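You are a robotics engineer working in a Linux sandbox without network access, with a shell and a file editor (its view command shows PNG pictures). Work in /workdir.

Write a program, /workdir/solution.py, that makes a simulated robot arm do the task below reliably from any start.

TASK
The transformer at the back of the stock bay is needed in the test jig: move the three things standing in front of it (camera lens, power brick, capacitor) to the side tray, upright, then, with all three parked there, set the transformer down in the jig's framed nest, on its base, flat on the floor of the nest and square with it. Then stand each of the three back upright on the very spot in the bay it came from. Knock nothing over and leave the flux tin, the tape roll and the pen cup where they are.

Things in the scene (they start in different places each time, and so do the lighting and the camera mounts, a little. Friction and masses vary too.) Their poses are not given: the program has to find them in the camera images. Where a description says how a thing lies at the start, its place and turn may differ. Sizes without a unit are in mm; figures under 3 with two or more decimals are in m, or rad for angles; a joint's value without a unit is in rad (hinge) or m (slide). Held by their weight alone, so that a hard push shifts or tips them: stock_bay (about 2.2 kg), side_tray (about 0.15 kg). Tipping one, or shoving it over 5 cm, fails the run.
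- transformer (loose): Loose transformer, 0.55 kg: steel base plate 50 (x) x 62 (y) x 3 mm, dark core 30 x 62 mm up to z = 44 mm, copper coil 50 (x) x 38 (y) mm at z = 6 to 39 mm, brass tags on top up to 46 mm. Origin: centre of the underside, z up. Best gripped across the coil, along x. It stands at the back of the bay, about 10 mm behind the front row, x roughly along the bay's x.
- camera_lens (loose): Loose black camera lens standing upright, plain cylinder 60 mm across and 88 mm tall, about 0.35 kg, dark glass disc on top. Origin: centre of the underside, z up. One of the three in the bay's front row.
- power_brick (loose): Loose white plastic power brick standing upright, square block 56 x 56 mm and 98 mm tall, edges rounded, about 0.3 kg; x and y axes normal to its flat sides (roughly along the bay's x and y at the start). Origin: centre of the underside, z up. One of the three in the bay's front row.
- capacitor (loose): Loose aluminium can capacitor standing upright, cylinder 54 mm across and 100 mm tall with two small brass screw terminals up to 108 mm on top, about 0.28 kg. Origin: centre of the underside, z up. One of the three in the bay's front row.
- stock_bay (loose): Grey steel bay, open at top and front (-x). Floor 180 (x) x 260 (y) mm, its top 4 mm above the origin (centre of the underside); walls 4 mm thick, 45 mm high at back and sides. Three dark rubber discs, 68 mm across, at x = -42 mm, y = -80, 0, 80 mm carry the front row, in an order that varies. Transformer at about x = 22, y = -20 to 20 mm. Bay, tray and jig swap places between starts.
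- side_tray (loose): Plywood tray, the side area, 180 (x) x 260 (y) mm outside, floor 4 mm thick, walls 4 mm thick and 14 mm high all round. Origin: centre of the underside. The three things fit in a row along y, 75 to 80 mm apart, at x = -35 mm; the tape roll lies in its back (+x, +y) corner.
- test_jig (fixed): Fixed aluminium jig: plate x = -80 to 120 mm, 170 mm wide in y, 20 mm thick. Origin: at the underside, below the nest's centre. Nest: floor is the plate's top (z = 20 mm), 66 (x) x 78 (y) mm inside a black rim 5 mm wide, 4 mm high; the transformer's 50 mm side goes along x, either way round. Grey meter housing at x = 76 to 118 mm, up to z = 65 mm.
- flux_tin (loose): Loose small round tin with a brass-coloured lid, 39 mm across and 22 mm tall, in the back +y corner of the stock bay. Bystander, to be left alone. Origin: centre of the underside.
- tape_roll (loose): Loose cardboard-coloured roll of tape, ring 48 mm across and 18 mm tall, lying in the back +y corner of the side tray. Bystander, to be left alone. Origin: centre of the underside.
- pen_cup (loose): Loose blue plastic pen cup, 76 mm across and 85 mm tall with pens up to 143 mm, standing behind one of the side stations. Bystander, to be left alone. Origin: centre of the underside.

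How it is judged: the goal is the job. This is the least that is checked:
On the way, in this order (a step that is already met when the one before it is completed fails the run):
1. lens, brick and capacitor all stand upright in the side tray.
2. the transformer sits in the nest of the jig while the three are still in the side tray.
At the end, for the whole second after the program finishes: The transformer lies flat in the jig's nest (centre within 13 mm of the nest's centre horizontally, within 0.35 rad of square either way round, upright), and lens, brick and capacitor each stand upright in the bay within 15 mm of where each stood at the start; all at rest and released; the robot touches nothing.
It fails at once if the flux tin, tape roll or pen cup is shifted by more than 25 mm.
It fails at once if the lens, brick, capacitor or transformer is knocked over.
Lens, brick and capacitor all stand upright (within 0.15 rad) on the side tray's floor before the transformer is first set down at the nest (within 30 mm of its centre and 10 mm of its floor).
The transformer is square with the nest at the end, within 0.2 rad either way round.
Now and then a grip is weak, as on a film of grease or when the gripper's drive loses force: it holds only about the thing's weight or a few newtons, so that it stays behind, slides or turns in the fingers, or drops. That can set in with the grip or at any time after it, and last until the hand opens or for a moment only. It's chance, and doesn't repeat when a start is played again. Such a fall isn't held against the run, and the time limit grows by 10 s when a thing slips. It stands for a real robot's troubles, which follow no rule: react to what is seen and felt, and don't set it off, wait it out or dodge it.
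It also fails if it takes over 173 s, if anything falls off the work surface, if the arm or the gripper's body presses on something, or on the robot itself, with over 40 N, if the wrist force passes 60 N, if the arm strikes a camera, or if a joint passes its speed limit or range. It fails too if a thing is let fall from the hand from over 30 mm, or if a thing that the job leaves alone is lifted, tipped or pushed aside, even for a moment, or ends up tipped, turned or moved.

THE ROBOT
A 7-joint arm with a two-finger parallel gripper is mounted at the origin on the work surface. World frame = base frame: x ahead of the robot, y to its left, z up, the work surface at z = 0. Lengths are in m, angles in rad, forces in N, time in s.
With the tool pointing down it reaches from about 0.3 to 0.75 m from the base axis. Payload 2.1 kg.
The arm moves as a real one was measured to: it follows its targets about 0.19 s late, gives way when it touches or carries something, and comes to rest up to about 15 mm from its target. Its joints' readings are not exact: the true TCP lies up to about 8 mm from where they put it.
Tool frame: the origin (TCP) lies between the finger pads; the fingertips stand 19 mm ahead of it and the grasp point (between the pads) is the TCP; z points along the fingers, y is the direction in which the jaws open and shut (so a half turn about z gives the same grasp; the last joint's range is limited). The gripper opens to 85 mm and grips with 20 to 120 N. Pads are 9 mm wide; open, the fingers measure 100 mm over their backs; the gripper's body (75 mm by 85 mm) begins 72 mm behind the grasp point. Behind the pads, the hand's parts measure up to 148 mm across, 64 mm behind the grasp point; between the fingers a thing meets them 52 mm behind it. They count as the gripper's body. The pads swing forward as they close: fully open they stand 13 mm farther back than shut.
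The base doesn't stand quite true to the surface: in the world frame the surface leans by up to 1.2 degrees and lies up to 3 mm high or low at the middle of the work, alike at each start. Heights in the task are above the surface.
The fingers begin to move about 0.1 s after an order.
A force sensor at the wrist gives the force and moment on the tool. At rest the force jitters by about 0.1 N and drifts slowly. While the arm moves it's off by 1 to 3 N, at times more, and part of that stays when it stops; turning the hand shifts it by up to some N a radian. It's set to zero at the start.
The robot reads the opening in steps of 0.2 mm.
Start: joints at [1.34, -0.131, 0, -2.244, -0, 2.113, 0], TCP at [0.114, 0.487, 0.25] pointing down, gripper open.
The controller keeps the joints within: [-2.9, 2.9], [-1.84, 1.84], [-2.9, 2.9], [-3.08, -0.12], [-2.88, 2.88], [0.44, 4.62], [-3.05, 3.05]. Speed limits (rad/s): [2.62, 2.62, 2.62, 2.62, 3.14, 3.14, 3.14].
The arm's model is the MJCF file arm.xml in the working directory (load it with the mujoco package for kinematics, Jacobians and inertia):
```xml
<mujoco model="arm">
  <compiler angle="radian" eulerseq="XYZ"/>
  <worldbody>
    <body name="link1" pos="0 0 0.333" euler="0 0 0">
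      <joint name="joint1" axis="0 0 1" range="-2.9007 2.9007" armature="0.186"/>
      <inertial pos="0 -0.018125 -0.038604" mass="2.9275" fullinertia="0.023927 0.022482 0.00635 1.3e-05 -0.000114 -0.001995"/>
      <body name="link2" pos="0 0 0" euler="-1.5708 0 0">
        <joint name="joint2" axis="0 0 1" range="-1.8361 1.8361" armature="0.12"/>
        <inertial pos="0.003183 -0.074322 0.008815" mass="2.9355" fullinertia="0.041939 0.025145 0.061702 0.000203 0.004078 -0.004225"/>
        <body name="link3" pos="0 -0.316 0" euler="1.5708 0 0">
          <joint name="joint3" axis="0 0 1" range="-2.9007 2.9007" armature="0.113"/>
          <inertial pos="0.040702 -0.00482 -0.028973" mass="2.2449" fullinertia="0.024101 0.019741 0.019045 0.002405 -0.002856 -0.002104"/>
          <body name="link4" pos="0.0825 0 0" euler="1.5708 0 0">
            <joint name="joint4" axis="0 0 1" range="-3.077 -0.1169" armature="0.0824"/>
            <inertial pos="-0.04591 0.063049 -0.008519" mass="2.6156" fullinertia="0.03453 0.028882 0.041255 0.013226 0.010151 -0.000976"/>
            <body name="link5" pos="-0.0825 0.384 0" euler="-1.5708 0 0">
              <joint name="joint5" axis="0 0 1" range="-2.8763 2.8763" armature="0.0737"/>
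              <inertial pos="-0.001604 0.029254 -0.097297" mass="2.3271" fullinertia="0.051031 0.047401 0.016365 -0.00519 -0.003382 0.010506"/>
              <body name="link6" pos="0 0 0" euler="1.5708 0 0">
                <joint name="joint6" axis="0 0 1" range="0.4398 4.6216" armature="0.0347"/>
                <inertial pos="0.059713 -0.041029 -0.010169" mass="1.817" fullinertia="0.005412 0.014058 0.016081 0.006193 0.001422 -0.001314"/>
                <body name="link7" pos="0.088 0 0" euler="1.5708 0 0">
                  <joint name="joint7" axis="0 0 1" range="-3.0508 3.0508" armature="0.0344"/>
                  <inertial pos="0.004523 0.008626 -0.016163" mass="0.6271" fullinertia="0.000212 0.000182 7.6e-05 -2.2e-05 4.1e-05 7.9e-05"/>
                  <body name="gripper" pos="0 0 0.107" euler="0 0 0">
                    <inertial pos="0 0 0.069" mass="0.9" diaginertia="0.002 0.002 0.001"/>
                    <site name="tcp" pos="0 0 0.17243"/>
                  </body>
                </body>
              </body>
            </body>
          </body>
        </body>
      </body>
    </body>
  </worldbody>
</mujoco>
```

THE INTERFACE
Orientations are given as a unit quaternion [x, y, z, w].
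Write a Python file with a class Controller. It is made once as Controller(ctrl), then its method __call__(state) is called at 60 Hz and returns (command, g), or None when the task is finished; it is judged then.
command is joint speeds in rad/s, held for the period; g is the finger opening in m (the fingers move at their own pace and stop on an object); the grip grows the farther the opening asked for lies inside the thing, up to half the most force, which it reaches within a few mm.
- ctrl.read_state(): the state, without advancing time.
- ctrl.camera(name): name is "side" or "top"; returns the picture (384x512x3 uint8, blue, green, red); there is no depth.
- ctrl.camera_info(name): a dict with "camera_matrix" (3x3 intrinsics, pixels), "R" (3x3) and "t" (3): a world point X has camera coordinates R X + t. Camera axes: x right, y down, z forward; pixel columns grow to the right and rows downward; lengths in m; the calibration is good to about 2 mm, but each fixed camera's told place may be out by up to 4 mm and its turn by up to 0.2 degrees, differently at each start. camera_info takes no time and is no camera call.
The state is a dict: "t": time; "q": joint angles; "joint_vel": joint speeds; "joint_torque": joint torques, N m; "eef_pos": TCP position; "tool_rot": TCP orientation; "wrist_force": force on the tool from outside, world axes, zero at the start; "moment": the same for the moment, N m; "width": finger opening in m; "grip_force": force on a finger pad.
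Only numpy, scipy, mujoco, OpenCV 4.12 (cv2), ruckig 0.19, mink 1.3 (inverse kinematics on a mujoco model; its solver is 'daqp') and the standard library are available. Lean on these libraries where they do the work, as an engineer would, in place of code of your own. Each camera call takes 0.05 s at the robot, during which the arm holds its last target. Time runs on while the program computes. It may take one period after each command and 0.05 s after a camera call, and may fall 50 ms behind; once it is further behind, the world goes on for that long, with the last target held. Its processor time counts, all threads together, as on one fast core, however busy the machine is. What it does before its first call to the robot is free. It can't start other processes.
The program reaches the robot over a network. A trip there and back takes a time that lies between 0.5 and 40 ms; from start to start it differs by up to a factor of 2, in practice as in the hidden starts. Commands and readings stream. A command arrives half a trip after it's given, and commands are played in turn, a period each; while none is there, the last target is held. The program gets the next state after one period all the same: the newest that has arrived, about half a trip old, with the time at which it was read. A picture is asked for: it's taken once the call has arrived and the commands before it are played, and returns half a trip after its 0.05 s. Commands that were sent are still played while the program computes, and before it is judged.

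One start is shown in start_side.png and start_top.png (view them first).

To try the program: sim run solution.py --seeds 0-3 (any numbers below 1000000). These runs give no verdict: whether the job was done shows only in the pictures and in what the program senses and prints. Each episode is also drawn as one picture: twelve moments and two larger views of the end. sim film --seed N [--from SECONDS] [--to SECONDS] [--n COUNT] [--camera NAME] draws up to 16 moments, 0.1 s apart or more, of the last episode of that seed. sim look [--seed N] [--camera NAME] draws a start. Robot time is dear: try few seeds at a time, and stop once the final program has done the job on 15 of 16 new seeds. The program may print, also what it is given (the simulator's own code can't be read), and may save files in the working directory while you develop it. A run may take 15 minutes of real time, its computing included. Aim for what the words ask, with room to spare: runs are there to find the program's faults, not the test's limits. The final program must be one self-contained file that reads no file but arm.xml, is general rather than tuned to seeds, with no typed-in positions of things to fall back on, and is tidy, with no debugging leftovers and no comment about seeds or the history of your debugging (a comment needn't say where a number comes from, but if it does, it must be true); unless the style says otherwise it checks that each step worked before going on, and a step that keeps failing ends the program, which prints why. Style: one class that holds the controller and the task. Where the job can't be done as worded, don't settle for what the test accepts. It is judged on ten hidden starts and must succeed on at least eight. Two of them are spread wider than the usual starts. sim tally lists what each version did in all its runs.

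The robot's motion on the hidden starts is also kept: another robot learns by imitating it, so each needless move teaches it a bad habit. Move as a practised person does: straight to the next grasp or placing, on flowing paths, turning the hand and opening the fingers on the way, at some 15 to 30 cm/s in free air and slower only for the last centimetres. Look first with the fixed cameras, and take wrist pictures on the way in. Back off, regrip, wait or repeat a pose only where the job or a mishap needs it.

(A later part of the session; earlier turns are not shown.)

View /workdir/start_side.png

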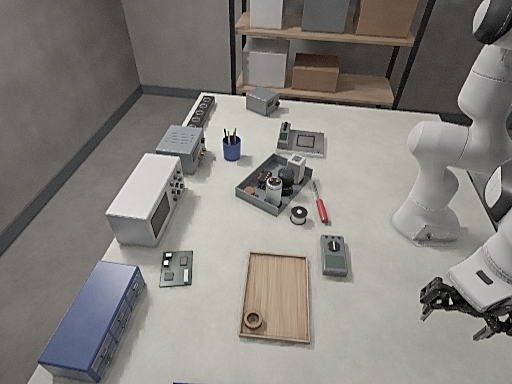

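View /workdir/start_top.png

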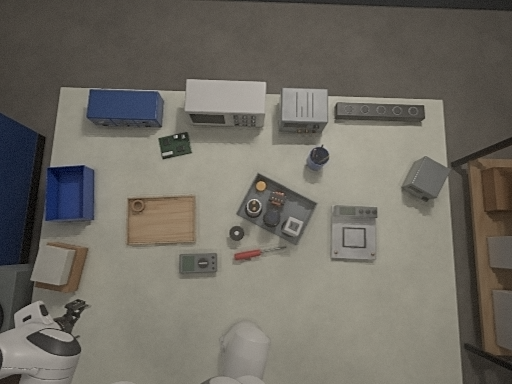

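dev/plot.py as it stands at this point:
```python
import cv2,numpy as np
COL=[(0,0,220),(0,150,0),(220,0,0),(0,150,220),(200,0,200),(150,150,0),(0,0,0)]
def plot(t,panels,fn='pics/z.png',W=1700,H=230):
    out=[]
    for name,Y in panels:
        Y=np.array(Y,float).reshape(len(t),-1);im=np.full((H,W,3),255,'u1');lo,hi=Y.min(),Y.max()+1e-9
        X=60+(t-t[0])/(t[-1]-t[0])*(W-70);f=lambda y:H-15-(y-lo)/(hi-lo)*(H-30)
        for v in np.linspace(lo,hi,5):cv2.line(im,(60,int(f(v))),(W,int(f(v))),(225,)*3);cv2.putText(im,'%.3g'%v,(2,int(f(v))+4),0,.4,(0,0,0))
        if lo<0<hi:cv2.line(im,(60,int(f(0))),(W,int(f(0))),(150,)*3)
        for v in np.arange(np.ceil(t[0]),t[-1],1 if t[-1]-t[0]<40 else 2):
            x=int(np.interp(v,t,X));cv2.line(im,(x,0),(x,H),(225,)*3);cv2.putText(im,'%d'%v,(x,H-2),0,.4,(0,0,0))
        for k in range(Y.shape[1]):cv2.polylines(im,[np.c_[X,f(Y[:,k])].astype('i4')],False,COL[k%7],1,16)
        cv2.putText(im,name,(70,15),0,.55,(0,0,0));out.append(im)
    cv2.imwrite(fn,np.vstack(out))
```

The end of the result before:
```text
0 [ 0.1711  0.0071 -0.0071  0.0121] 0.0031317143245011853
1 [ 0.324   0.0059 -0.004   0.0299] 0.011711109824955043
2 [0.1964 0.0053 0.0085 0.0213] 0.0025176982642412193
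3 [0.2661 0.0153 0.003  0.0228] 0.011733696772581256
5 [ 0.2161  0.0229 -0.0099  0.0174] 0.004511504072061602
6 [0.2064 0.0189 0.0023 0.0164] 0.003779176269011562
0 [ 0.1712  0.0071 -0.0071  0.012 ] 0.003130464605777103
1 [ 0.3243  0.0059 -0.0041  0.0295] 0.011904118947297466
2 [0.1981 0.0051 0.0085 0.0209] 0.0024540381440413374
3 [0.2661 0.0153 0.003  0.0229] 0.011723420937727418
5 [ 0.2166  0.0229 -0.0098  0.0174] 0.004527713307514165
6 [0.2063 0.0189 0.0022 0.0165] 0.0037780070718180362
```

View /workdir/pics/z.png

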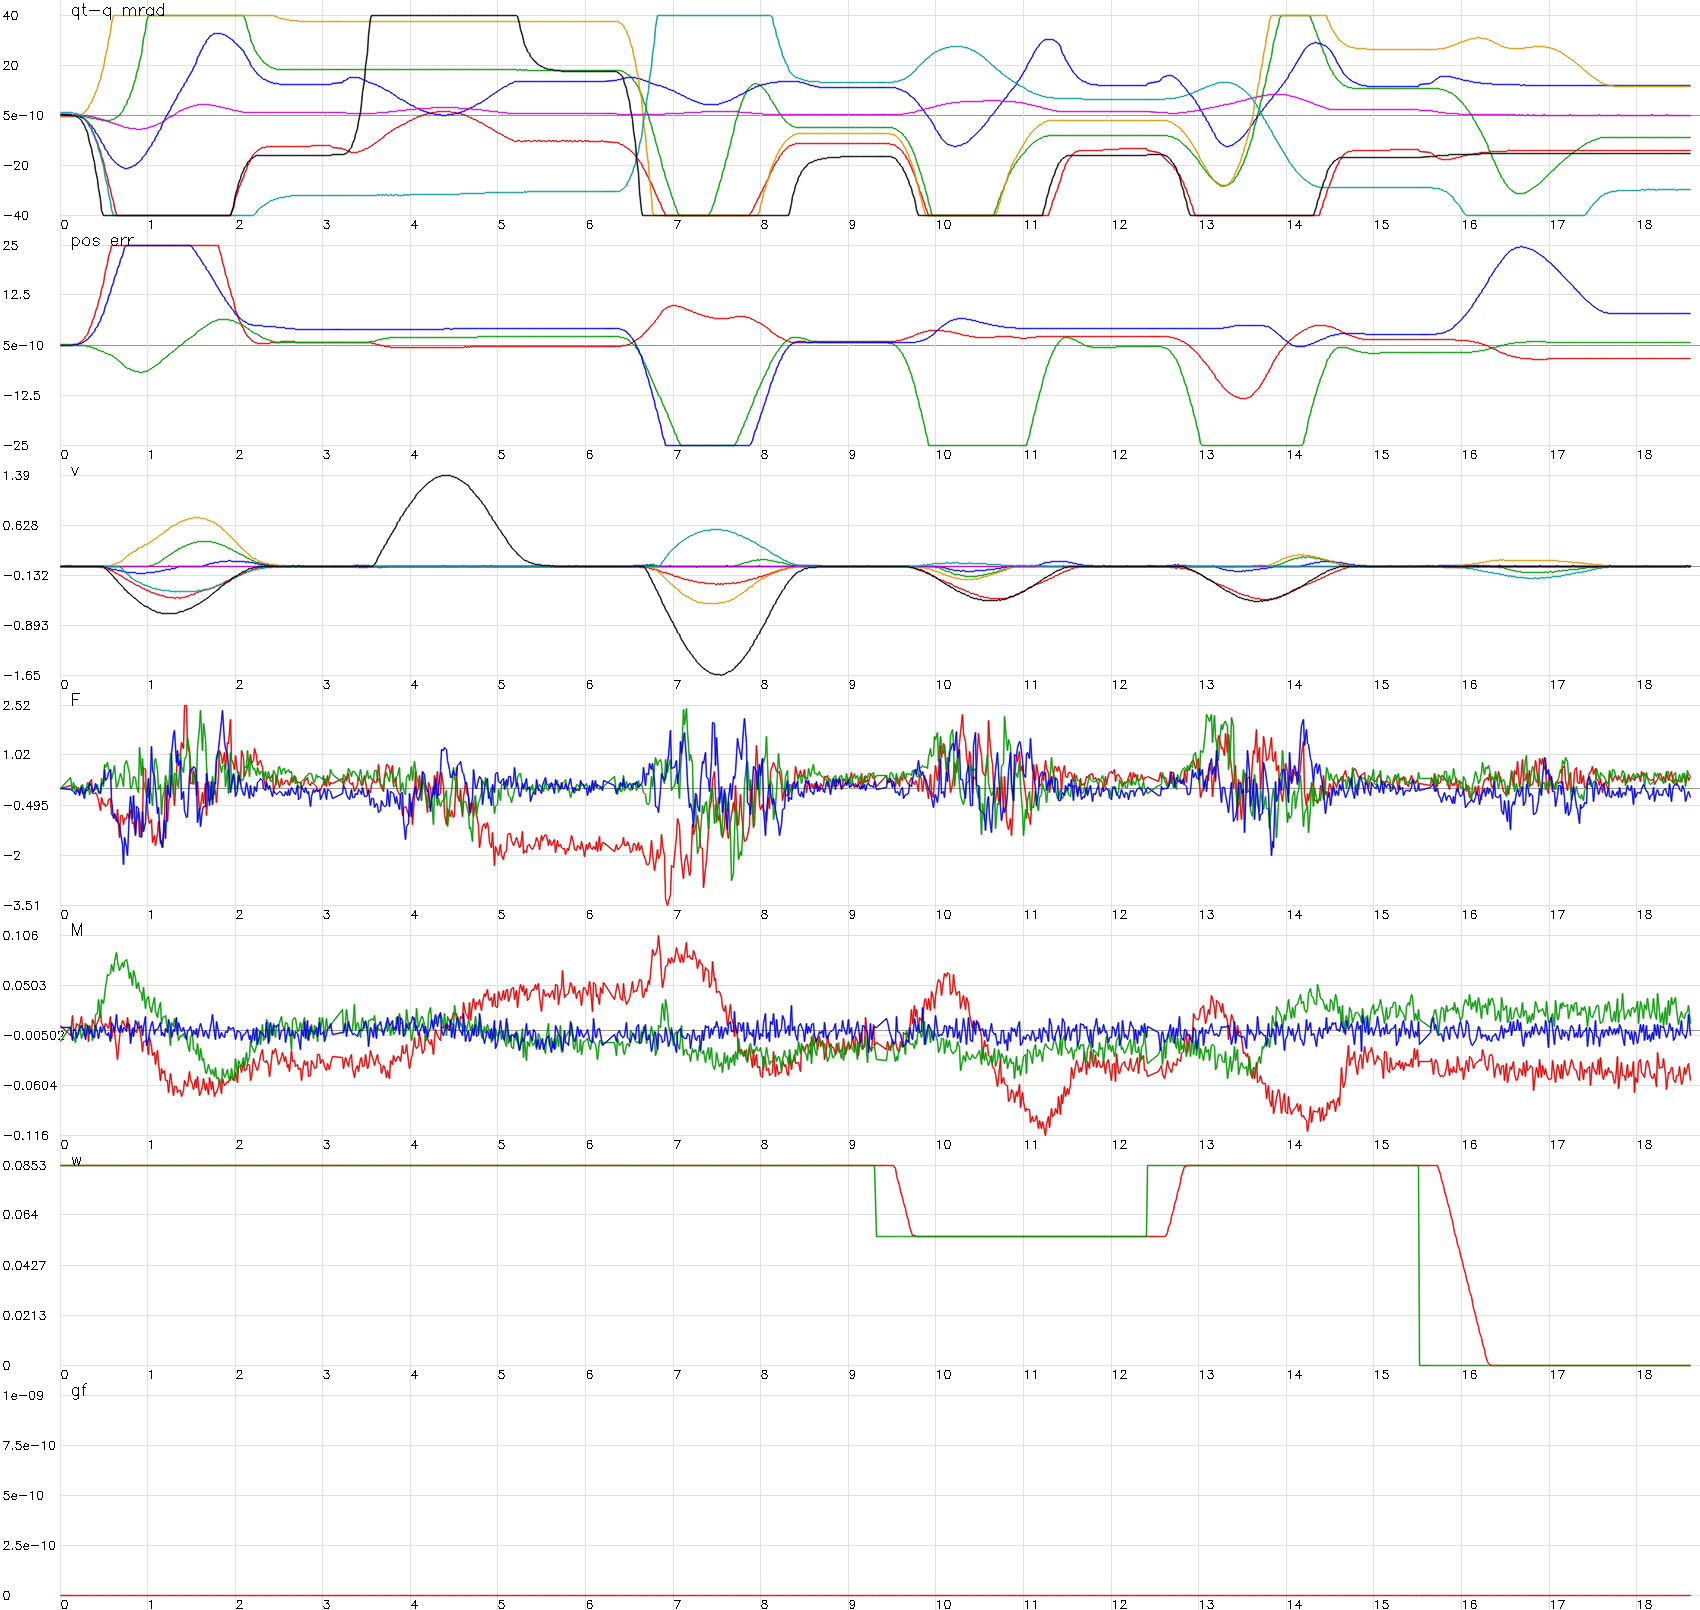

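```bash
cd /workdir; cat > dev/fitdyn.py <<'E'
import pickle,numpy as np,mujoco,sys
from scipy.signal import savgol_filter as sg
from scipy.optimize import least_squares
np.set_printoptions(precision=3,suppress=True,linewidth=150)
m=mujoco.MjModel.from_xml_path('arm.xml');D=mujoco.MjData(m)
d=pickle.load(open(f'data/i0.pkl','rb'));L=d['log'];g=lambda k:np.array([l[0][k] for l in L]);qt=np.array([l[1] for l in L]);q=g('q');t=np.arange(len(q))/60
v=sg(q,11,3,1,1/60,axis=0);a=sg(q,15,3,2,1/60,axis=0);Js=[];tau=[];m.opt.gravity[:]=0
for i in range(len(q)):
    D.qpos[:]=q[i];D.qvel[:]=v[i];D.qacc[:]=a[i];mujoco.mj_inverse(m,D);J=np.zeros((6,7));mujoco.mj_jacBody(m,D,J[:3],J[3:],m.nbody-1);Js.append(J);tau.append(D.qfrc_inverse.copy())
J=np.array(Js);tau=np.array(tau);ok=abs(v)>.015
x0=np.r_[40,30,50,25,35,25,10,750,15,4,6,5,5,3,2,1,37,2,.08,np.ones(7)*.5]
def res(z,full=False):
    x=x0*np.exp(z[:26]);e=np.array([np.interp(t-x[18],t,qt[:,j]) for j in range(7)]).T-q
    f=lambda kq,kx,e:kq*e+np.einsum('nij,ni->nj',J,np.repeat(kx,3)*np.einsum('nij,nj->ni',J,e))
    r=f(x[:7],x[7:9],e)-f(x[9:16],x[16:18],v)-tau
    if full:return r
    return np.r_[(r-x[19:26]*np.sign(v)-z[26:])[ok],z[:7]*30,z[7:18]*2,z[18:]*.1]
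r=least_squares(res,np.zeros(33));print(x0*np.exp(r.x[:26]),r.x[26:],r.fun.std())
from plot import plot
R=res(r.x,True);plot(t,[(str(j),np.c_[R[:,j],np.clip(v[:,j]*5,-1,1)]) for j in range(7)],H=160)
print(np.unique(np.diff(g('t')).round(3),return_counts=True))
E
python dev/fitdyn.py
```

View /workdir/pics/z.png

```text
[ 39.956  29.982  49.953  24.985  35.     24.938   9.993 402.102  16.652   5.741   7.447   5.837   6.008   3.      2.56    1.168  35.902   2.31
   0.083   0.495   1.138   0.657   0.844   0.5     0.605   0.436] [ 0.019 -1.044 -0.015  0.677  0.    -0.099 -0.025] 0.07380392609726454
(array([0.017, 0.117, 0.125]), array([1073,    3,    3]))
```

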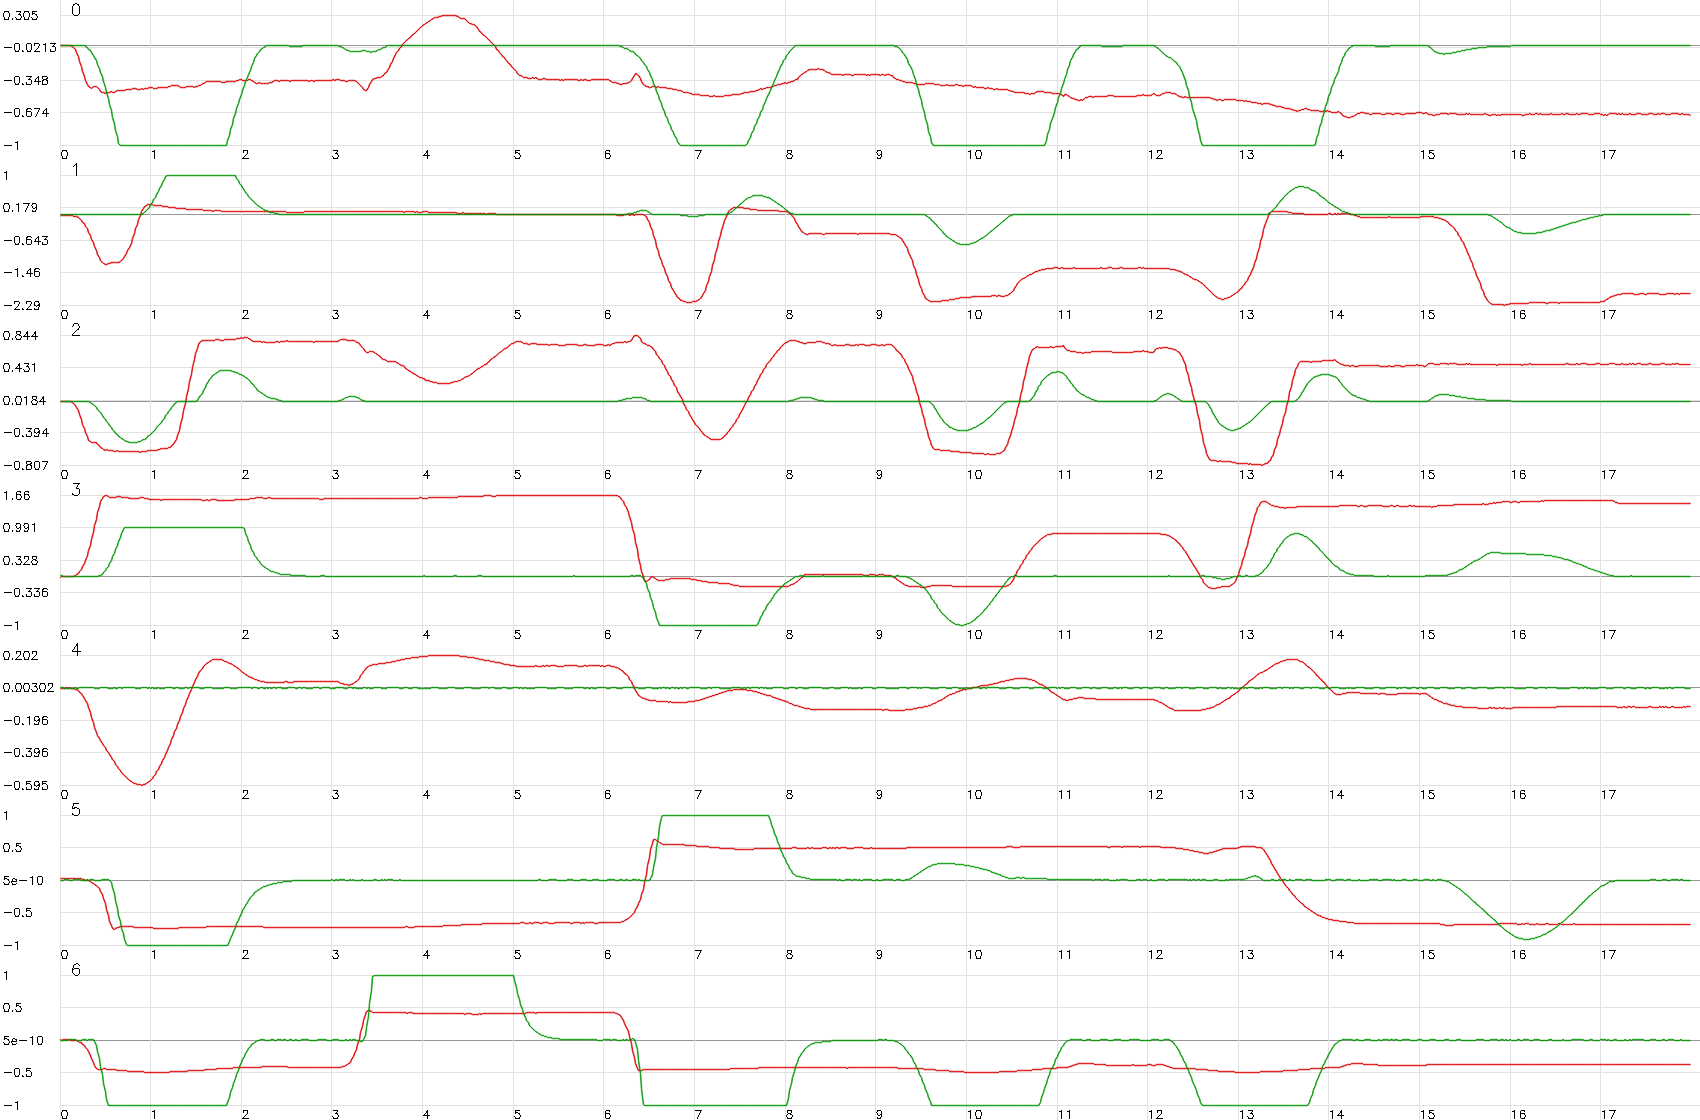

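```bash
cd /workdir; cat > dev/v0.py <<'E'
import pickle,cv2,numpy as np,time
cv2.setNumThreads(0)
def rect(img,i,o,z,res,n,yaw=0):
    c,s=np.cos(yaw)*res,np.sin(yaw)*res
    A=np.array([[c,-s,0],[s,c,0],[0,0,z],[0,0,1]]);A[:2,2]=o-A[:2,:2]@((np.array(n)-1)/2)
    return cv2.warpPerspective(img,i['camera_matrix']@np.c_[i['R'],i['t']]@A,tuple(n),flags=cv2.INTER_CUBIC|cv2.WARP_INVERSE_MAP)
if __name__=='__main__':
  T=[];S=[]
  for k in range(24):
    d=pickle.load(open(f'data/s{k}.pkl','rb'));im=rect(d['top'][0],d['top_i'],np.array([.52,0]),.02,.005,(161,301)).astype('f4')
    f=np.log(im.mean(2)+5);best=(-9,)
    for y in np.arange(-.8,.81,.05):
        t=np.ones((71,71),'f4');m=np.zeros_like(t)
        cv2.fillConvexPoly(t,cv2.boxPoints(((35,35),(37,53),np.degrees(y))).round().astype('i4'),0);cv2.fillConvexPoly(m,cv2.boxPoints(((35,35),(45,61),np.degrees(y))).round().astype('i4'),1)
        cv2.fillConvexPoly(m,cv2.boxPoints(((35,35),(29,45),np.degrees(y))).round().astype('i4'),0)
        r=cv2.matchTemplate(f,t,cv2.TM_CCOEFF_NORMED,mask=m);_,s,_,l=cv2.minMaxLoc(r);best=max(best,(s,l,y))
    p=np.array([.52,0])+(np.array(best[1])+35-[80,150])*.005;print(k,round(best[0],2),p,round(best[2],2))
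    T.append(rect(d['top'][0],d['top_i'],p,.1,.001,(290,220),best[2]+np.pi/2));S.append(rect(d['side'][0],d['side_i'],p,.1,.001,(290,220),best[2]+np.pi/2))
  T+=S;cv2.imwrite('pics/z.png',cv2.convertScaleAbs(np.vstack([np.hstack(T[j:j+6]) for j in range(0,48,6)]),alpha=1.35))
E
python dev/v0.py
```

View /workdir/pics/z.png

```text
0 0.64 [0.51  0.365] 0.1
1 0.75 [0.44 0.22] 0.1
2 0.74 [0.465 0.28 ] -0.15
3 0.75 [ 0.56  -0.385] -0.15
4 0.71 [0.55 0.08] -0.35
5 0.81 [0.66 0.05] -0.15
6 0.73 [ 0.51  -0.375] 0.05
7 0.8 [ 0.545 -0.305] 0.15
8 0.79 [ 0.39  -0.315] -0.05
9 0.67 [0.61  0.295] 0.15
10 0.76 [ 0.445 -0.24 ] -0.35
11 0.74 [ 0.48  -0.345] -0.45
12 0.75 [ 0.54 -0.41] -0.15
13 0.79 [ 0.51  -0.355] 0.25
14 0.79 [0.59 0.3 ] -0.15
15 0.82 [0.665 0.14 ] 0.0
16 0.75 [0.47  0.355] 0.15
17 0.79 [ 0.415 -0.4  ] 0.05
18 0.74 [ 0.535 -0.34 ] 0.05
19 0.69 [ 0.425 -0.405] 0.15
20 0.75 [0.52 0.28] -0.05
21 0.81 [ 0.49  -0.235] 0.05
22 0.73 [ 0.47 -0.41] -0.3
23 0.72 [0.645 0.07 ] 0.3
```

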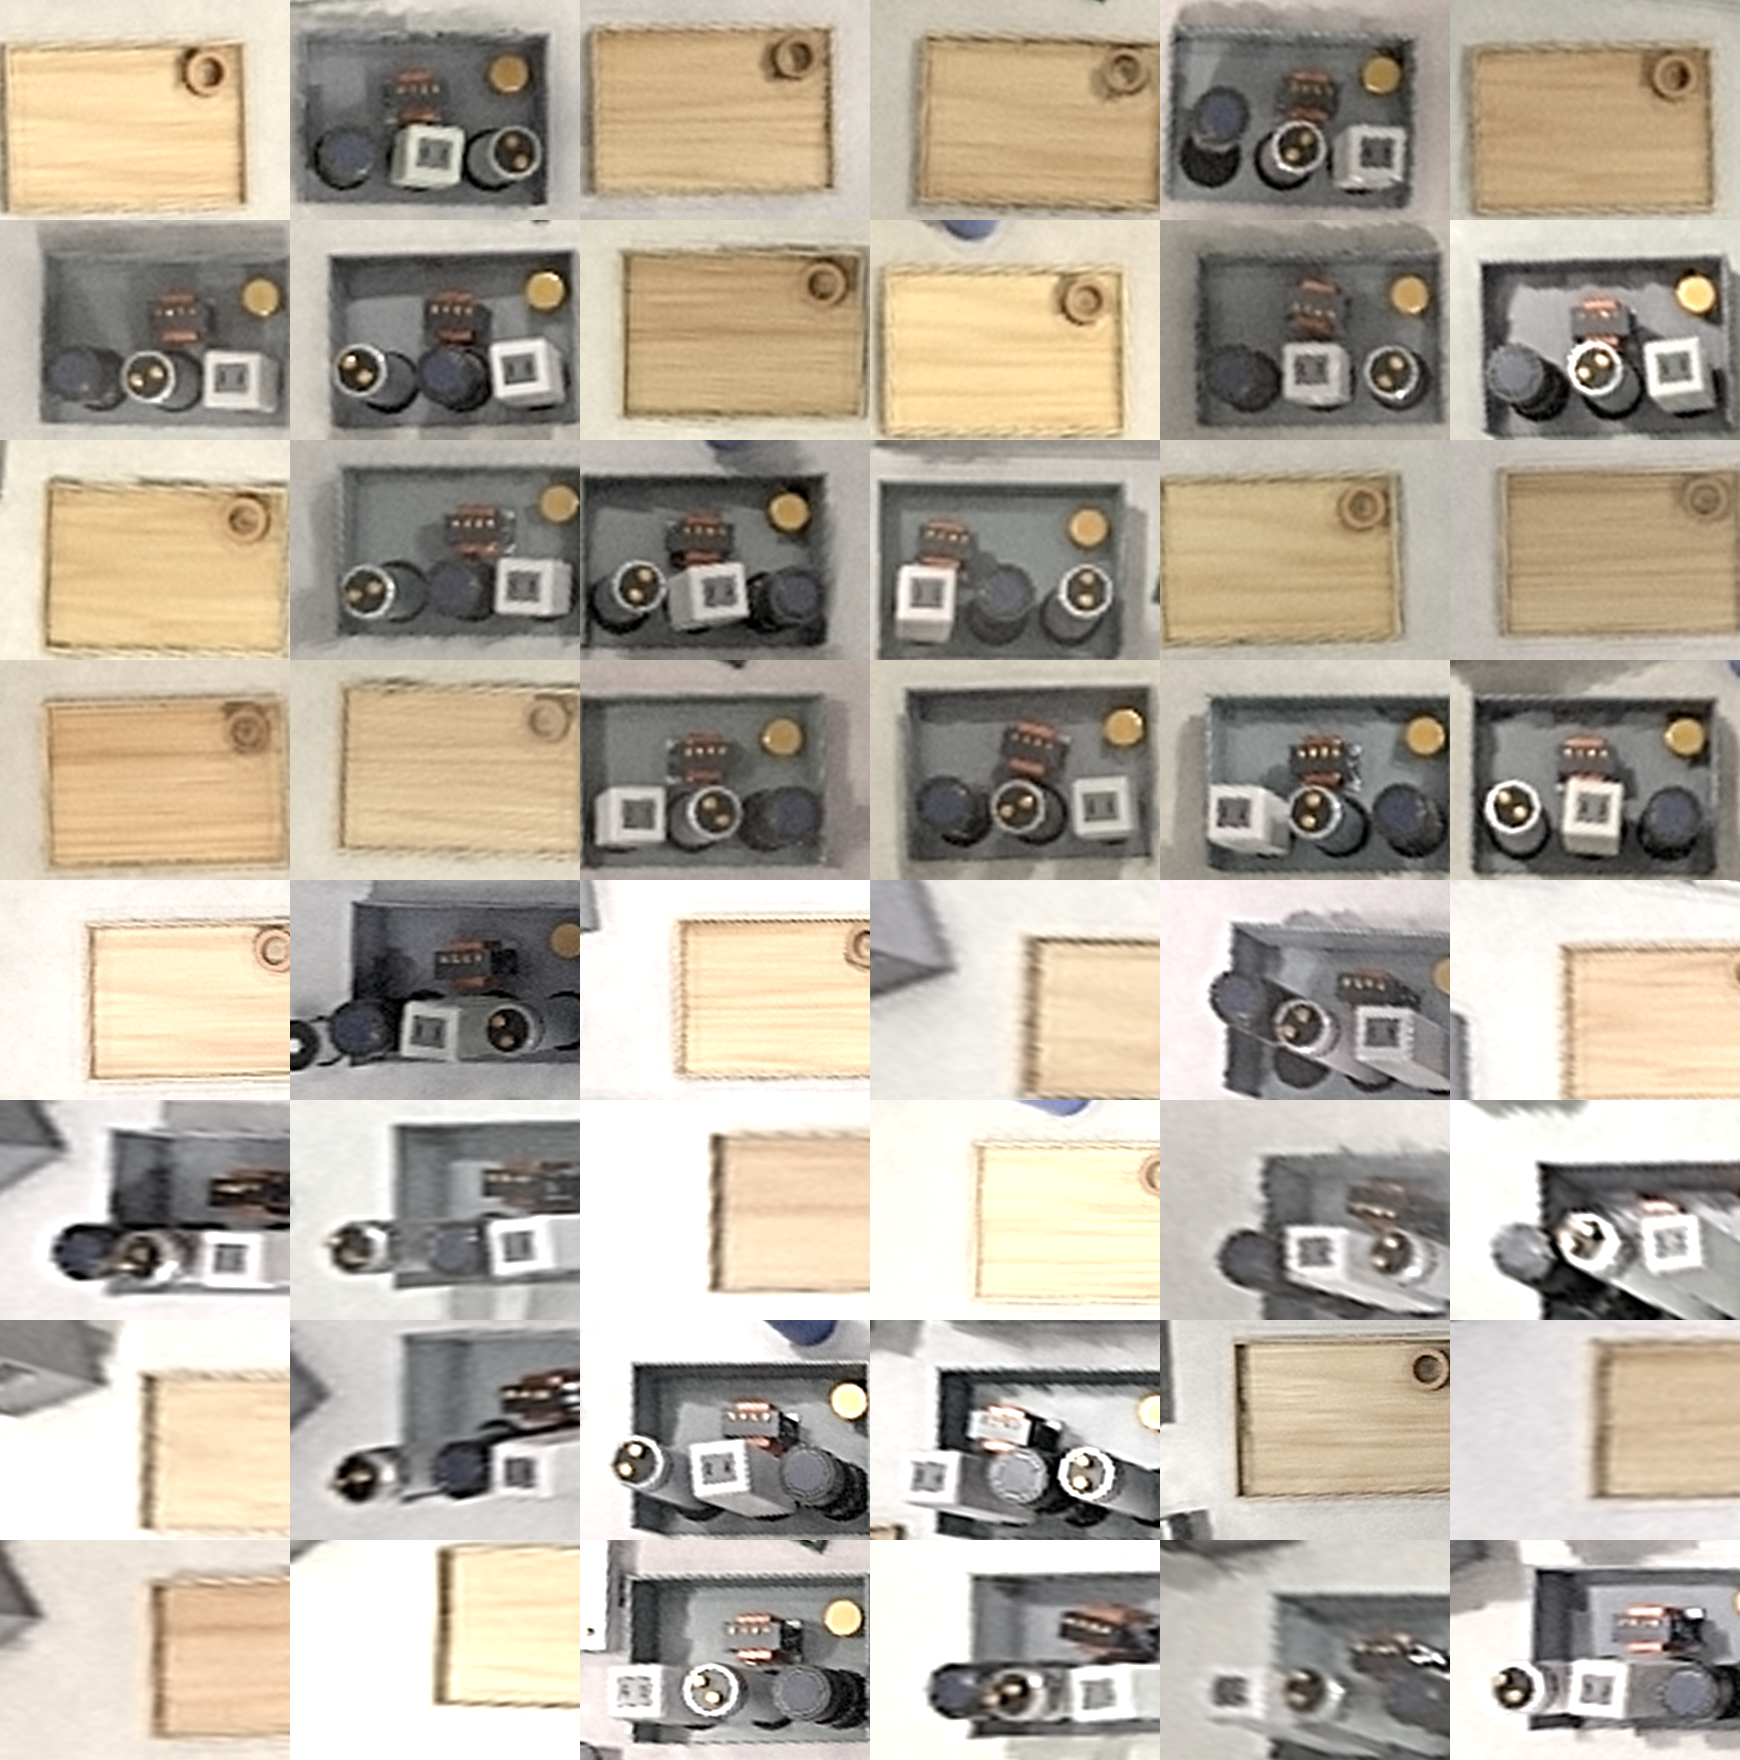

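```bash
cd /workdir; cat > dev/v1.py <<'E'
import pickle,cv2,numpy as np,time
from v0 import rect
cv2.setNumThreads(0)
np.set_printoptions(precision=2,suppress=True,linewidth=170)
def disc(r,x=0,y=0): return (x,y,r,r,r)
def box(a,b,x=0,y=0,r=0): return (x,y,a/2,b/2,r)
LOOKS={
'bay':(.025,box(220,300),(1,0,0),[(box(184,264),(-.6,0,0))]),
'tray':(.012,box(220,300),(0,0,1),[(box(180,260),(0,0,-.3))]),
'nest':(.023,box(106,118),(1,0,0),[(box(76,88),(-.9,0,0)),(box(66,78),(0,0,0))]),
'lens':(.094,disc(28),(1,1,3),[(disc(22),(.25,-.03,.2))]),
'brick':(.104,box(52,52,r=6),(1,2,2),[(box(29,29),(-.7,0,0))]),
'capacitor':(.106,disc(27),(1,1,1),[(disc(22),(-1,.1,-.15)),(disc(15),(-.7,.15,-.3))]),
'transformer':(.045,box(60,66),(.3,2,1),[(box(50,38),(.3,.45,-.45)),(box(30,62),(-.1,.03,0)),(box(6,40),(.3,.15,-.2))]),
'cap':(.0,disc(38),(1,0,0),[(disc(32),(-1,0,0))]),
}
def feat(im):
    b,g,r=np.moveaxis(np.log(im.astype('f4')+10),2,0)
    return np.dstack([(b+g+r)/3,r-g,b-(r+g)/2])
def cover(sh,X,Y,blur):
    x,y,a,b,r=sh;u=abs(X-x)-a+r;v=abs(Y-y)-b+r
    d=np.hypot(np.maximum(u,0),np.maximum(v,0))+np.minimum(np.maximum(u,v),0)-r
    return np.clip(.5-d/blur,0,1).astype('f4')
def vertex(s,i):
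    if not 0<i<len(s)-1: return 0
    return .5*(s[i-1]-s[i+1])/min(s[i-1]-2*s[i]+s[i+1],-1e-9)
def match(F,info,kind,c,span,yaws,res,z=None):
    z0,win,gain,marks=LOOKS[kind];z=z0 if z is None else z
    h=int(np.hypot(win[2]-win[4],win[3]-win[4])+win[4])//res+2;k=np.ceil(np.broadcast_to(span,2)*1e3/res).astype(int)
    ch=np.flatnonzero(gain);gain=np.float32(gain)
    P=np.ascontiguousarray((rect(F,info,c,z,res/1e3,2*(k+h)+1)*gain)[...,ch]);P-=P.mean((0,1))
    gx,gy=np.meshgrid(*[np.arange(-h,h+1)*float(res)]*2);S=[];cc=lambda a,b:cv2.matchTemplate(a,b,cv2.TM_CCORR)
    for y in yaws:
        X=np.cos(y)*gx+np.sin(y)*gy;Y=np.cos(y)*gy-np.sin(y)*gx
        W=cover(win,X,Y,4);W/=W.sum();T=np.zeros(X.shape+(len(ch),),'f4')
        for sh,col in marks:T+=cover(sh,X,Y,max(res,5))[...,None]*((gain*np.float32(col))[ch]-T)
        T-=(T*W[...,None]).sum((0,1));TW=T*W[...,None];tv=(T*TW).sum()
        var=cc((P*P).sum(2),W)-sum(cc(np.ascontiguousarray(P[...,j]),W)**2 for j in range(len(ch)))
        S.append(cc(P,TW)/np.sqrt(tv*(np.maximum(var,0)+.3*tv)))
    S=np.array(S);a,j,i=np.unravel_index(S.argmax(),S.shape)
    p=c+(np.array([i+vertex(S[a,j],i),j+vertex(S[a,:,i],j)])-k)*res/1e3
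    M=S.max(0).copy();n=int(win[2]*.8/res);M[max(j-n,0):j+n,max(i-n,0):i+n]=0
    return p,np.interp(a+vertex(S.max((1,2)),a),range(len(yaws)),yaws),S.max(),M.max()
if __name__=='__main__':
  A={};rows=[]
  for k in range(24):
    d=pickle.load(open(f'data/s{k}.pkl','rb'));t0=time.process_time();F=feat(np.mean(d['top'][:2],0));G=feat(d['side'][0]);I=d['top_i'];R={};s='%2d'%k;row=[]
    for n in LOOKS:
        if n=='cap':continue
        if n in('bay','tray','nest'):r=match(F,I,n,np.array([.53,0]),(.25,.58),np.arange(-.9,.91,.1),8 if n!='nest' else 4)
        else:r=match(F,I,n,R['bay'][0],(.1,.125),{'brick':np.arange(-.75,.8,.15),'transformer':np.arange(-1.5,1.6,.15)}.get(n,np.zeros(1))+R['bay'][1],3)
        ys=r[1]+np.linspace(-.16,.16,9) if n not in('lens','capacitor') else [0]
        R[n]=f=match(F,I,n,r[0],.008,ys,4 if n in('bay','tray') else 1)
        s+=' |%s %.2f/%.2f'%(n[:3],f[2],r[3])
        if n not in('bay','tray'):
            g=match(G,d['side_i'],n,f[0],.025,[f[1]],1);s+=' %.2f %3.0f %3.0f'%(g[2],*(g[0]-f[0])*1e3)
            A.setdefault(n,[]).append(rect(np.mean(d['top'],0),I,f[0],LOOKS[n][0],.001/3,(330,330),f[1]));row.append(cv2.resize(A[n][-1],(110,110)))
    print(s,'%.2f'%(time.process_time()-t0));rows.append(np.hstack(row))
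  cv2.imwrite('pics/z.png',1.3*np.vstack([np.hstack([np.mean(a,0) for a in A.values()])]+[np.hstack(rows[j:j+3]) for j in range(0,24,3)]))
  for n in('lens','brick','capacitor','transformer'):
    f=np.mean([feat(a.clip(0)) for a in A[n]],0);print(n);print(f[165,165-96:165+97:6].T)
E
python dev/v1.py
```

View /workdir/pics/z.png

```text
 0 |bay 0.43/0.33 |tra 0.65/0.41 |nes 0.87/0.36 0.88  -6   5 |len 0.60/0.37 0.39  -4   5 |bri 0.78/0.57 0.83  -4   2 |cap 0.65/0.37 0.54  -5   5 |tra 0.48/0.33 0.12  17 -13 0.46
 1 |bay 0.58/0.37 |tra 0.79/0.39 |nes 0.85/0.40 0.89   2  -2 |len 0.54/0.31 0.51   4   0 |bri 0.79/0.51 0.78   3  -1 |cap 0.68/0.35 0.70   3  -2 |tra 0.50/0.28 0.47   7   9 0.30
 2 |bay 0.55/0.39 |tra 0.76/0.35 |nes 0.88/0.34 0.71   2   9 |len 0.57/0.30 0.55   1   8 |bri 0.83/0.54 0.84   1   8 |cap 0.63/0.39 0.67   1   7 |tra 0.48/0.40 0.31   1  11 0.29
 3 |bay 0.43/0.32 |tra 0.73/0.37 |nes 0.84/0.32 0.85  -1   2 |len 0.51/0.39 0.53  -1   8 |bri 0.75/0.70 0.41   3 -25 |cap 0.58/0.40 0.57   1   8 |tra 0.41/0.33 0.44   4  20 0.30
 4 |bay 0.56/0.35 |tra 0.79/0.40 |nes 0.88/0.37 0.66   6   7 |len 0.58/0.35 0.44   4  12 |bri 0.85/0.61 0.79   2   9 |cap 0.67/0.43 0.60   3   9 |tra 0.46/0.35 0.19   4   9 0.30
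 5 |bay 0.55/0.43 |tra 0.76/0.40 |nes 0.86/0.31 0.90  -0   4 |len 0.59/0.38 0.34   2   5 |bri 0.82/0.52 0.87   3  -0 |cap 0.63/0.39 0.48   2   1 |tra 0.48/0.35 0.20 -13  -9 0.30
 6 |bay 0.56/0.55 |tra 0.78/0.40 |nes 0.83/0.32 0.91   3   8 |len 0.31/0.30 0.30  -5  -9 |bri 0.36/0.29 0.24  -5   2 |cap 0.36/0.27 0.23  -3   8 |tra 0.20/0.19 0.37  -5   4 0.30
 7 |bay 0.58/0.42 |tra 0.73/0.37 |nes 0.84/0.33 0.87   3   5 |len 0.60/0.33 0.34   3   4 |bri 0.83/0.59 0.83   3   4 |cap 0.66/0.44 0.66   2   1 |tra 0.51/0.28 0.20   6  10 0.30
 8 |bay 0.54/0.49 |tra 0.75/0.43 |nes 0.88/0.41 0.88  -3   0 |len 0.58/0.33 0.34  -3  -2 |bri 0.79/0.68 0.73  -2  -2 |cap 0.67/0.37 0.55  -2   0 |tra 0.51/0.29 0.29   1   7 0.31
 9 |bay 0.47/0.30 |tra 0.70/0.37 |nes 0.87/0.33 0.82  -5  12 |len 0.53/0.36 0.39  -1  16 |bri 0.74/0.57 0.74  -1  13 |cap 0.60/0.35 0.66  -0  11 |tra 0.43/0.26 0.13  -0  25 0.31
10 |bay 0.52/0.33 |tra 0.69/0.38 |nes 0.84/0.41 0.77  -2  11 |len 0.50/0.35 0.47   1  11 |bri 0.79/0.51 0.78  -0   9 |cap 0.62/0.39 0.52  -1   8 |tra 0.42/0.26 0.20   2   8 0.30
11 |bay 0.41/0.35 |tra 0.77/0.39 |nes 0.84/0.38 0.81   0   4 |len 0.25/0.21 0.12  -3  18 |bri 0.61/0.57 0.57 -16 -24 |cap 0.41/0.40 0.25 -15 -20 |tra 0.15/0.14 0.12   2  -3 0.30
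12 |bay 0.56/0.41 |tra 0.74/0.41 |nes 0.89/0.39 0.87   8   3 |len 0.61/0.29 0.46   9   5 |bri 0.82/0.46 0.79   8   2 |cap 0.65/0.41 0.61   8   2 |tra 0.46/0.42 0.31  12  11 0.31
13 |bay 0.56/0.36 |tra 0.69/0.36 |nes 0.82/0.36 0.85  -5   1 |len 0.51/0.36 0.38  -3  -1 |bri 0.81/0.53 0.86  -5  -0 |cap 0.66/0.36 0.70  -5  -2 |tra 0.45/0.25 0.22  -3  18 0.32
14 |bay 0.50/0.40 |tra 0.70/0.38 |nes 0.85/0.37 0.88   3  -1 |len 0.45/0.35 0.44   5   5 |bri 0.79/0.65 0.73   3   3 |cap 0.61/0.43 0.64   2  -0 |tra 0.48/0.30 0.34   9  18 0.31
15 |bay 0.56/0.37 |tra 0.70/0.38 |nes 0.83/0.35 0.89  -2   4 |len 0.45/0.32 0.29  -2  -0 |bri 0.79/0.61 0.75  -3   6 |cap 0.60/0.41 0.36  -3   6 |tra 0.37/0.32 0.31  -6  -1 0.32
16 |bay 0.44/0.32 |tra 0.76/0.45 |nes 0.85/0.37 0.88   5   2 |len 0.38/0.37 0.28   7   9 |bri 0.57/0.51 0.39   7  25 |cap 0.55/0.40 0.46   7  -3 |tra 0.48/0.31 0.33   9  25 0.31
17 |bay 0.55/0.47 |tra 0.77/0.37 |nes 0.84/0.40 0.89   5  -3 |len 0.52/0.40 0.49   5  -4 |bri 0.78/0.49 0.82   5  -7 |cap 0.63/0.34 0.59   5  -3 |tra 0.40/0.25 0.34   6   1 0.31
18 |bay 0.60/0.36 |tra 0.75/0.43 |nes 0.86/0.32 0.89  -1   8 |len 0.57/0.33 0.45  -0  11 |bri 0.78/0.59 0.79  -1   9 |cap 0.62/0.37 0.61  -1   8 |tra 0.46/0.28 0.39  -1  19 0.31
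19 |bay 0.53/0.32 |tra 0.65/0.41 |nes 0.88/0.38 0.87   4   4 |len 0.59/0.36 0.48   3   4 |bri 0.83/0.54 0.83   3   3 |cap 0.66/0.38 0.56   3   4 |tra 0.48/0.28 0.39  -4  21 0.31
20 |bay 0.55/0.44 |tra 0.70/0.39 |nes 0.84/0.43 0.86   3  -3 |len 0.55/0.39 0.32   3   1 |bri 0.82/0.63 0.57   3   0 |cap 0.64/0.36 0.40   3   1 |tra 0.45/0.33 0.44   5  12 0.32
21 |bay 0.60/0.42 |tra 0.63/0.35 |nes 0.83/0.32 0.89  -7  -1 |len 0.56/0.37 0.48  -7   5 |bri 0.77/0.65 0.76  -7   2 |cap 0.61/0.41 0.46  -7   3 |tra 0.50/0.41 0.31  -8   7 0.33
22 |bay 0.49/0.38 |tra 0.70/0.35 |nes 0.86/0.35 0.88  -2   4 |len 0.58/0.30 0.35   2   3 |bri 0.82/0.60 0.84   1   0 |cap 0.64/0.37 0.57  -1   1 |tra 0.49/0.39 0.14  -1  -4 0.34
23 |bay 0.39/0.39 |tra 0.72/0.32 |nes 0.87/0.36 0.82   0   4 |len 0.24/0.21 0.15  -9  22 |bri 0.65/0.61 0.21   2  23 |cap 0.44/0.43 0.42 -12  22 |tra 0.29/0.26 0.18 -23  19 0.33
lens
[[ 3.98  4.06  4.13  4.13  4.13  4.16  4.24  4.3   4.33  4.33  4.32  4.33  4.33  4.32  4.32  4.33  4.33  4.32  4.32  4.33  4.33  4.33  4.33  4.34  4.34  4.29  4.2
   4.12  4.07  4.1   4.18  4.27  4.38]
 [ 0.02  0.02  0.02  0.02  0.02  0.01  0.01  0.    0.   -0.   -0.01 -0.01 -0.01 -0.01 -0.01 -0.01 -0.01 -0.01 -0.01 -0.01 -0.01 -0.01 -0.01 -0.01 -0.    0.    0.01
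   0.01  0.02  0.03  0.04  0.06  0.07]
 [-0.07 -0.06 -0.05 -0.04 -0.03 -0.01  0.01  0.02  0.03  0.04  0.06  0.06  0.07  0.08  0.08  0.08  0.08  0.08  0.08  0.08  0.07  0.07  0.06  0.05  0.04  0.03  0.02
   0.   -0.02 -0.04 -0.05 -0.08 -0.09]]
brick
[[ 4.69  4.75  4.82  4.92  4.99  5.01  5.    4.99  4.91  4.66  4.41  4.36  4.37  4.42  4.46  4.47  4.47  4.46  4.44  4.42  4.39  4.39  4.4   4.63  4.9   5.04  5.04
   5.03  4.99  4.87  4.62  4.38  4.31]
 [ 0.03  0.03  0.03  0.03  0.03  0.03  0.02  0.02  0.02  0.03  0.03  0.03  0.03  0.03  0.02  0.02  0.02  0.02  0.03  0.03  0.03  0.03  0.03  0.03  0.02  0.02  0.02
   0.02  0.02  0.02  0.03  0.04  0.06]
 [-0.08 -0.07 -0.07 -0.07 -0.07 -0.06 -0.06 -0.06 -0.06 -0.06 -0.07 -0.07 -0.06 -0.05 -0.05 -0.05 -0.05 -0.05 -0.05 -0.06 -0.06 -0.07 -0.08 -0.07 -0.06 -0.05 -0.05
  -0.05 -0.05 -0.06 -0.07 -0.09 -0.11]]
capacitor
[[ 4.2   4.25  4.48  4.8   4.97  4.76  4.13  3.68  3.95  4.15  4.24  4.31  4.31  4.2   4.01  3.82  3.73  3.73  3.88  4.06  4.16  4.18  4.2   4.16  4.08  4.04  4.29
   4.76  4.97  4.8   4.45  4.32  4.46]
 [ 0.02  0.02  0.02  0.02  0.02  0.03  0.07  0.12  0.1   0.1   0.1   0.1   0.11  0.12  0.15  0.18  0.2   0.2   0.17  0.14  0.13  0.12  0.11  0.1   0.1   0.09  0.07
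   0.04  0.03  0.04  0.07  0.1   0.09]
 [-0.07 -0.07 -0.06 -0.05 -0.05 -0.07 -0.16 -0.27 -0.24 -0.22 -0.22 -0.23 -0.25 -0.29 -0.36 -0.45 -0.52 -0.53 -0.44 -0.35 -0.3  -0.27 -0.25 -0.23 -0.22 -0.21 -0.15
  -0.08 -0.06 -0.06 -0.1  -0.13 -0.11]]
transformer
[[ 4.41  4.5   4.52  4.42  4.16  3.9   4.04  4.26  4.36  4.37  4.29  4.15  4.07  4.11  4.17  4.2   4.21  4.21  4.2   4.25  4.34  4.44  4.46  4.39  4.27  4.23  4.34
   4.45  4.5   4.49  4.46  4.45  4.46]
 [ 0.11  0.11  0.12  0.16  0.23  0.33  0.31  0.25  0.23  0.22  0.22  0.22  0.21  0.16  0.12  0.1   0.09  0.09  0.1   0.11  0.11  0.12  0.14  0.17  0.22  0.25  0.23
   0.21  0.19  0.18  0.16  0.14  0.11]
 [-0.17 -0.15 -0.15 -0.19 -0.28 -0.43 -0.38 -0.31 -0.26 -0.25 -0.26 -0.26 -0.24 -0.19 -0.15 -0.13 -0.13 -0.14 -0.16 -0.17 -0.18 -0.19 -0.21 -0.25 -0.3  -0.33 -0.29
  -0.25 -0.22 -0.2  -0.19 -0.17 -0.14]]
[ WARN:0@7.564] global loadsave.cpp:1063 imwrite_ Unsupported depth image for selected encoder is fallbacked to CV_8U.
```

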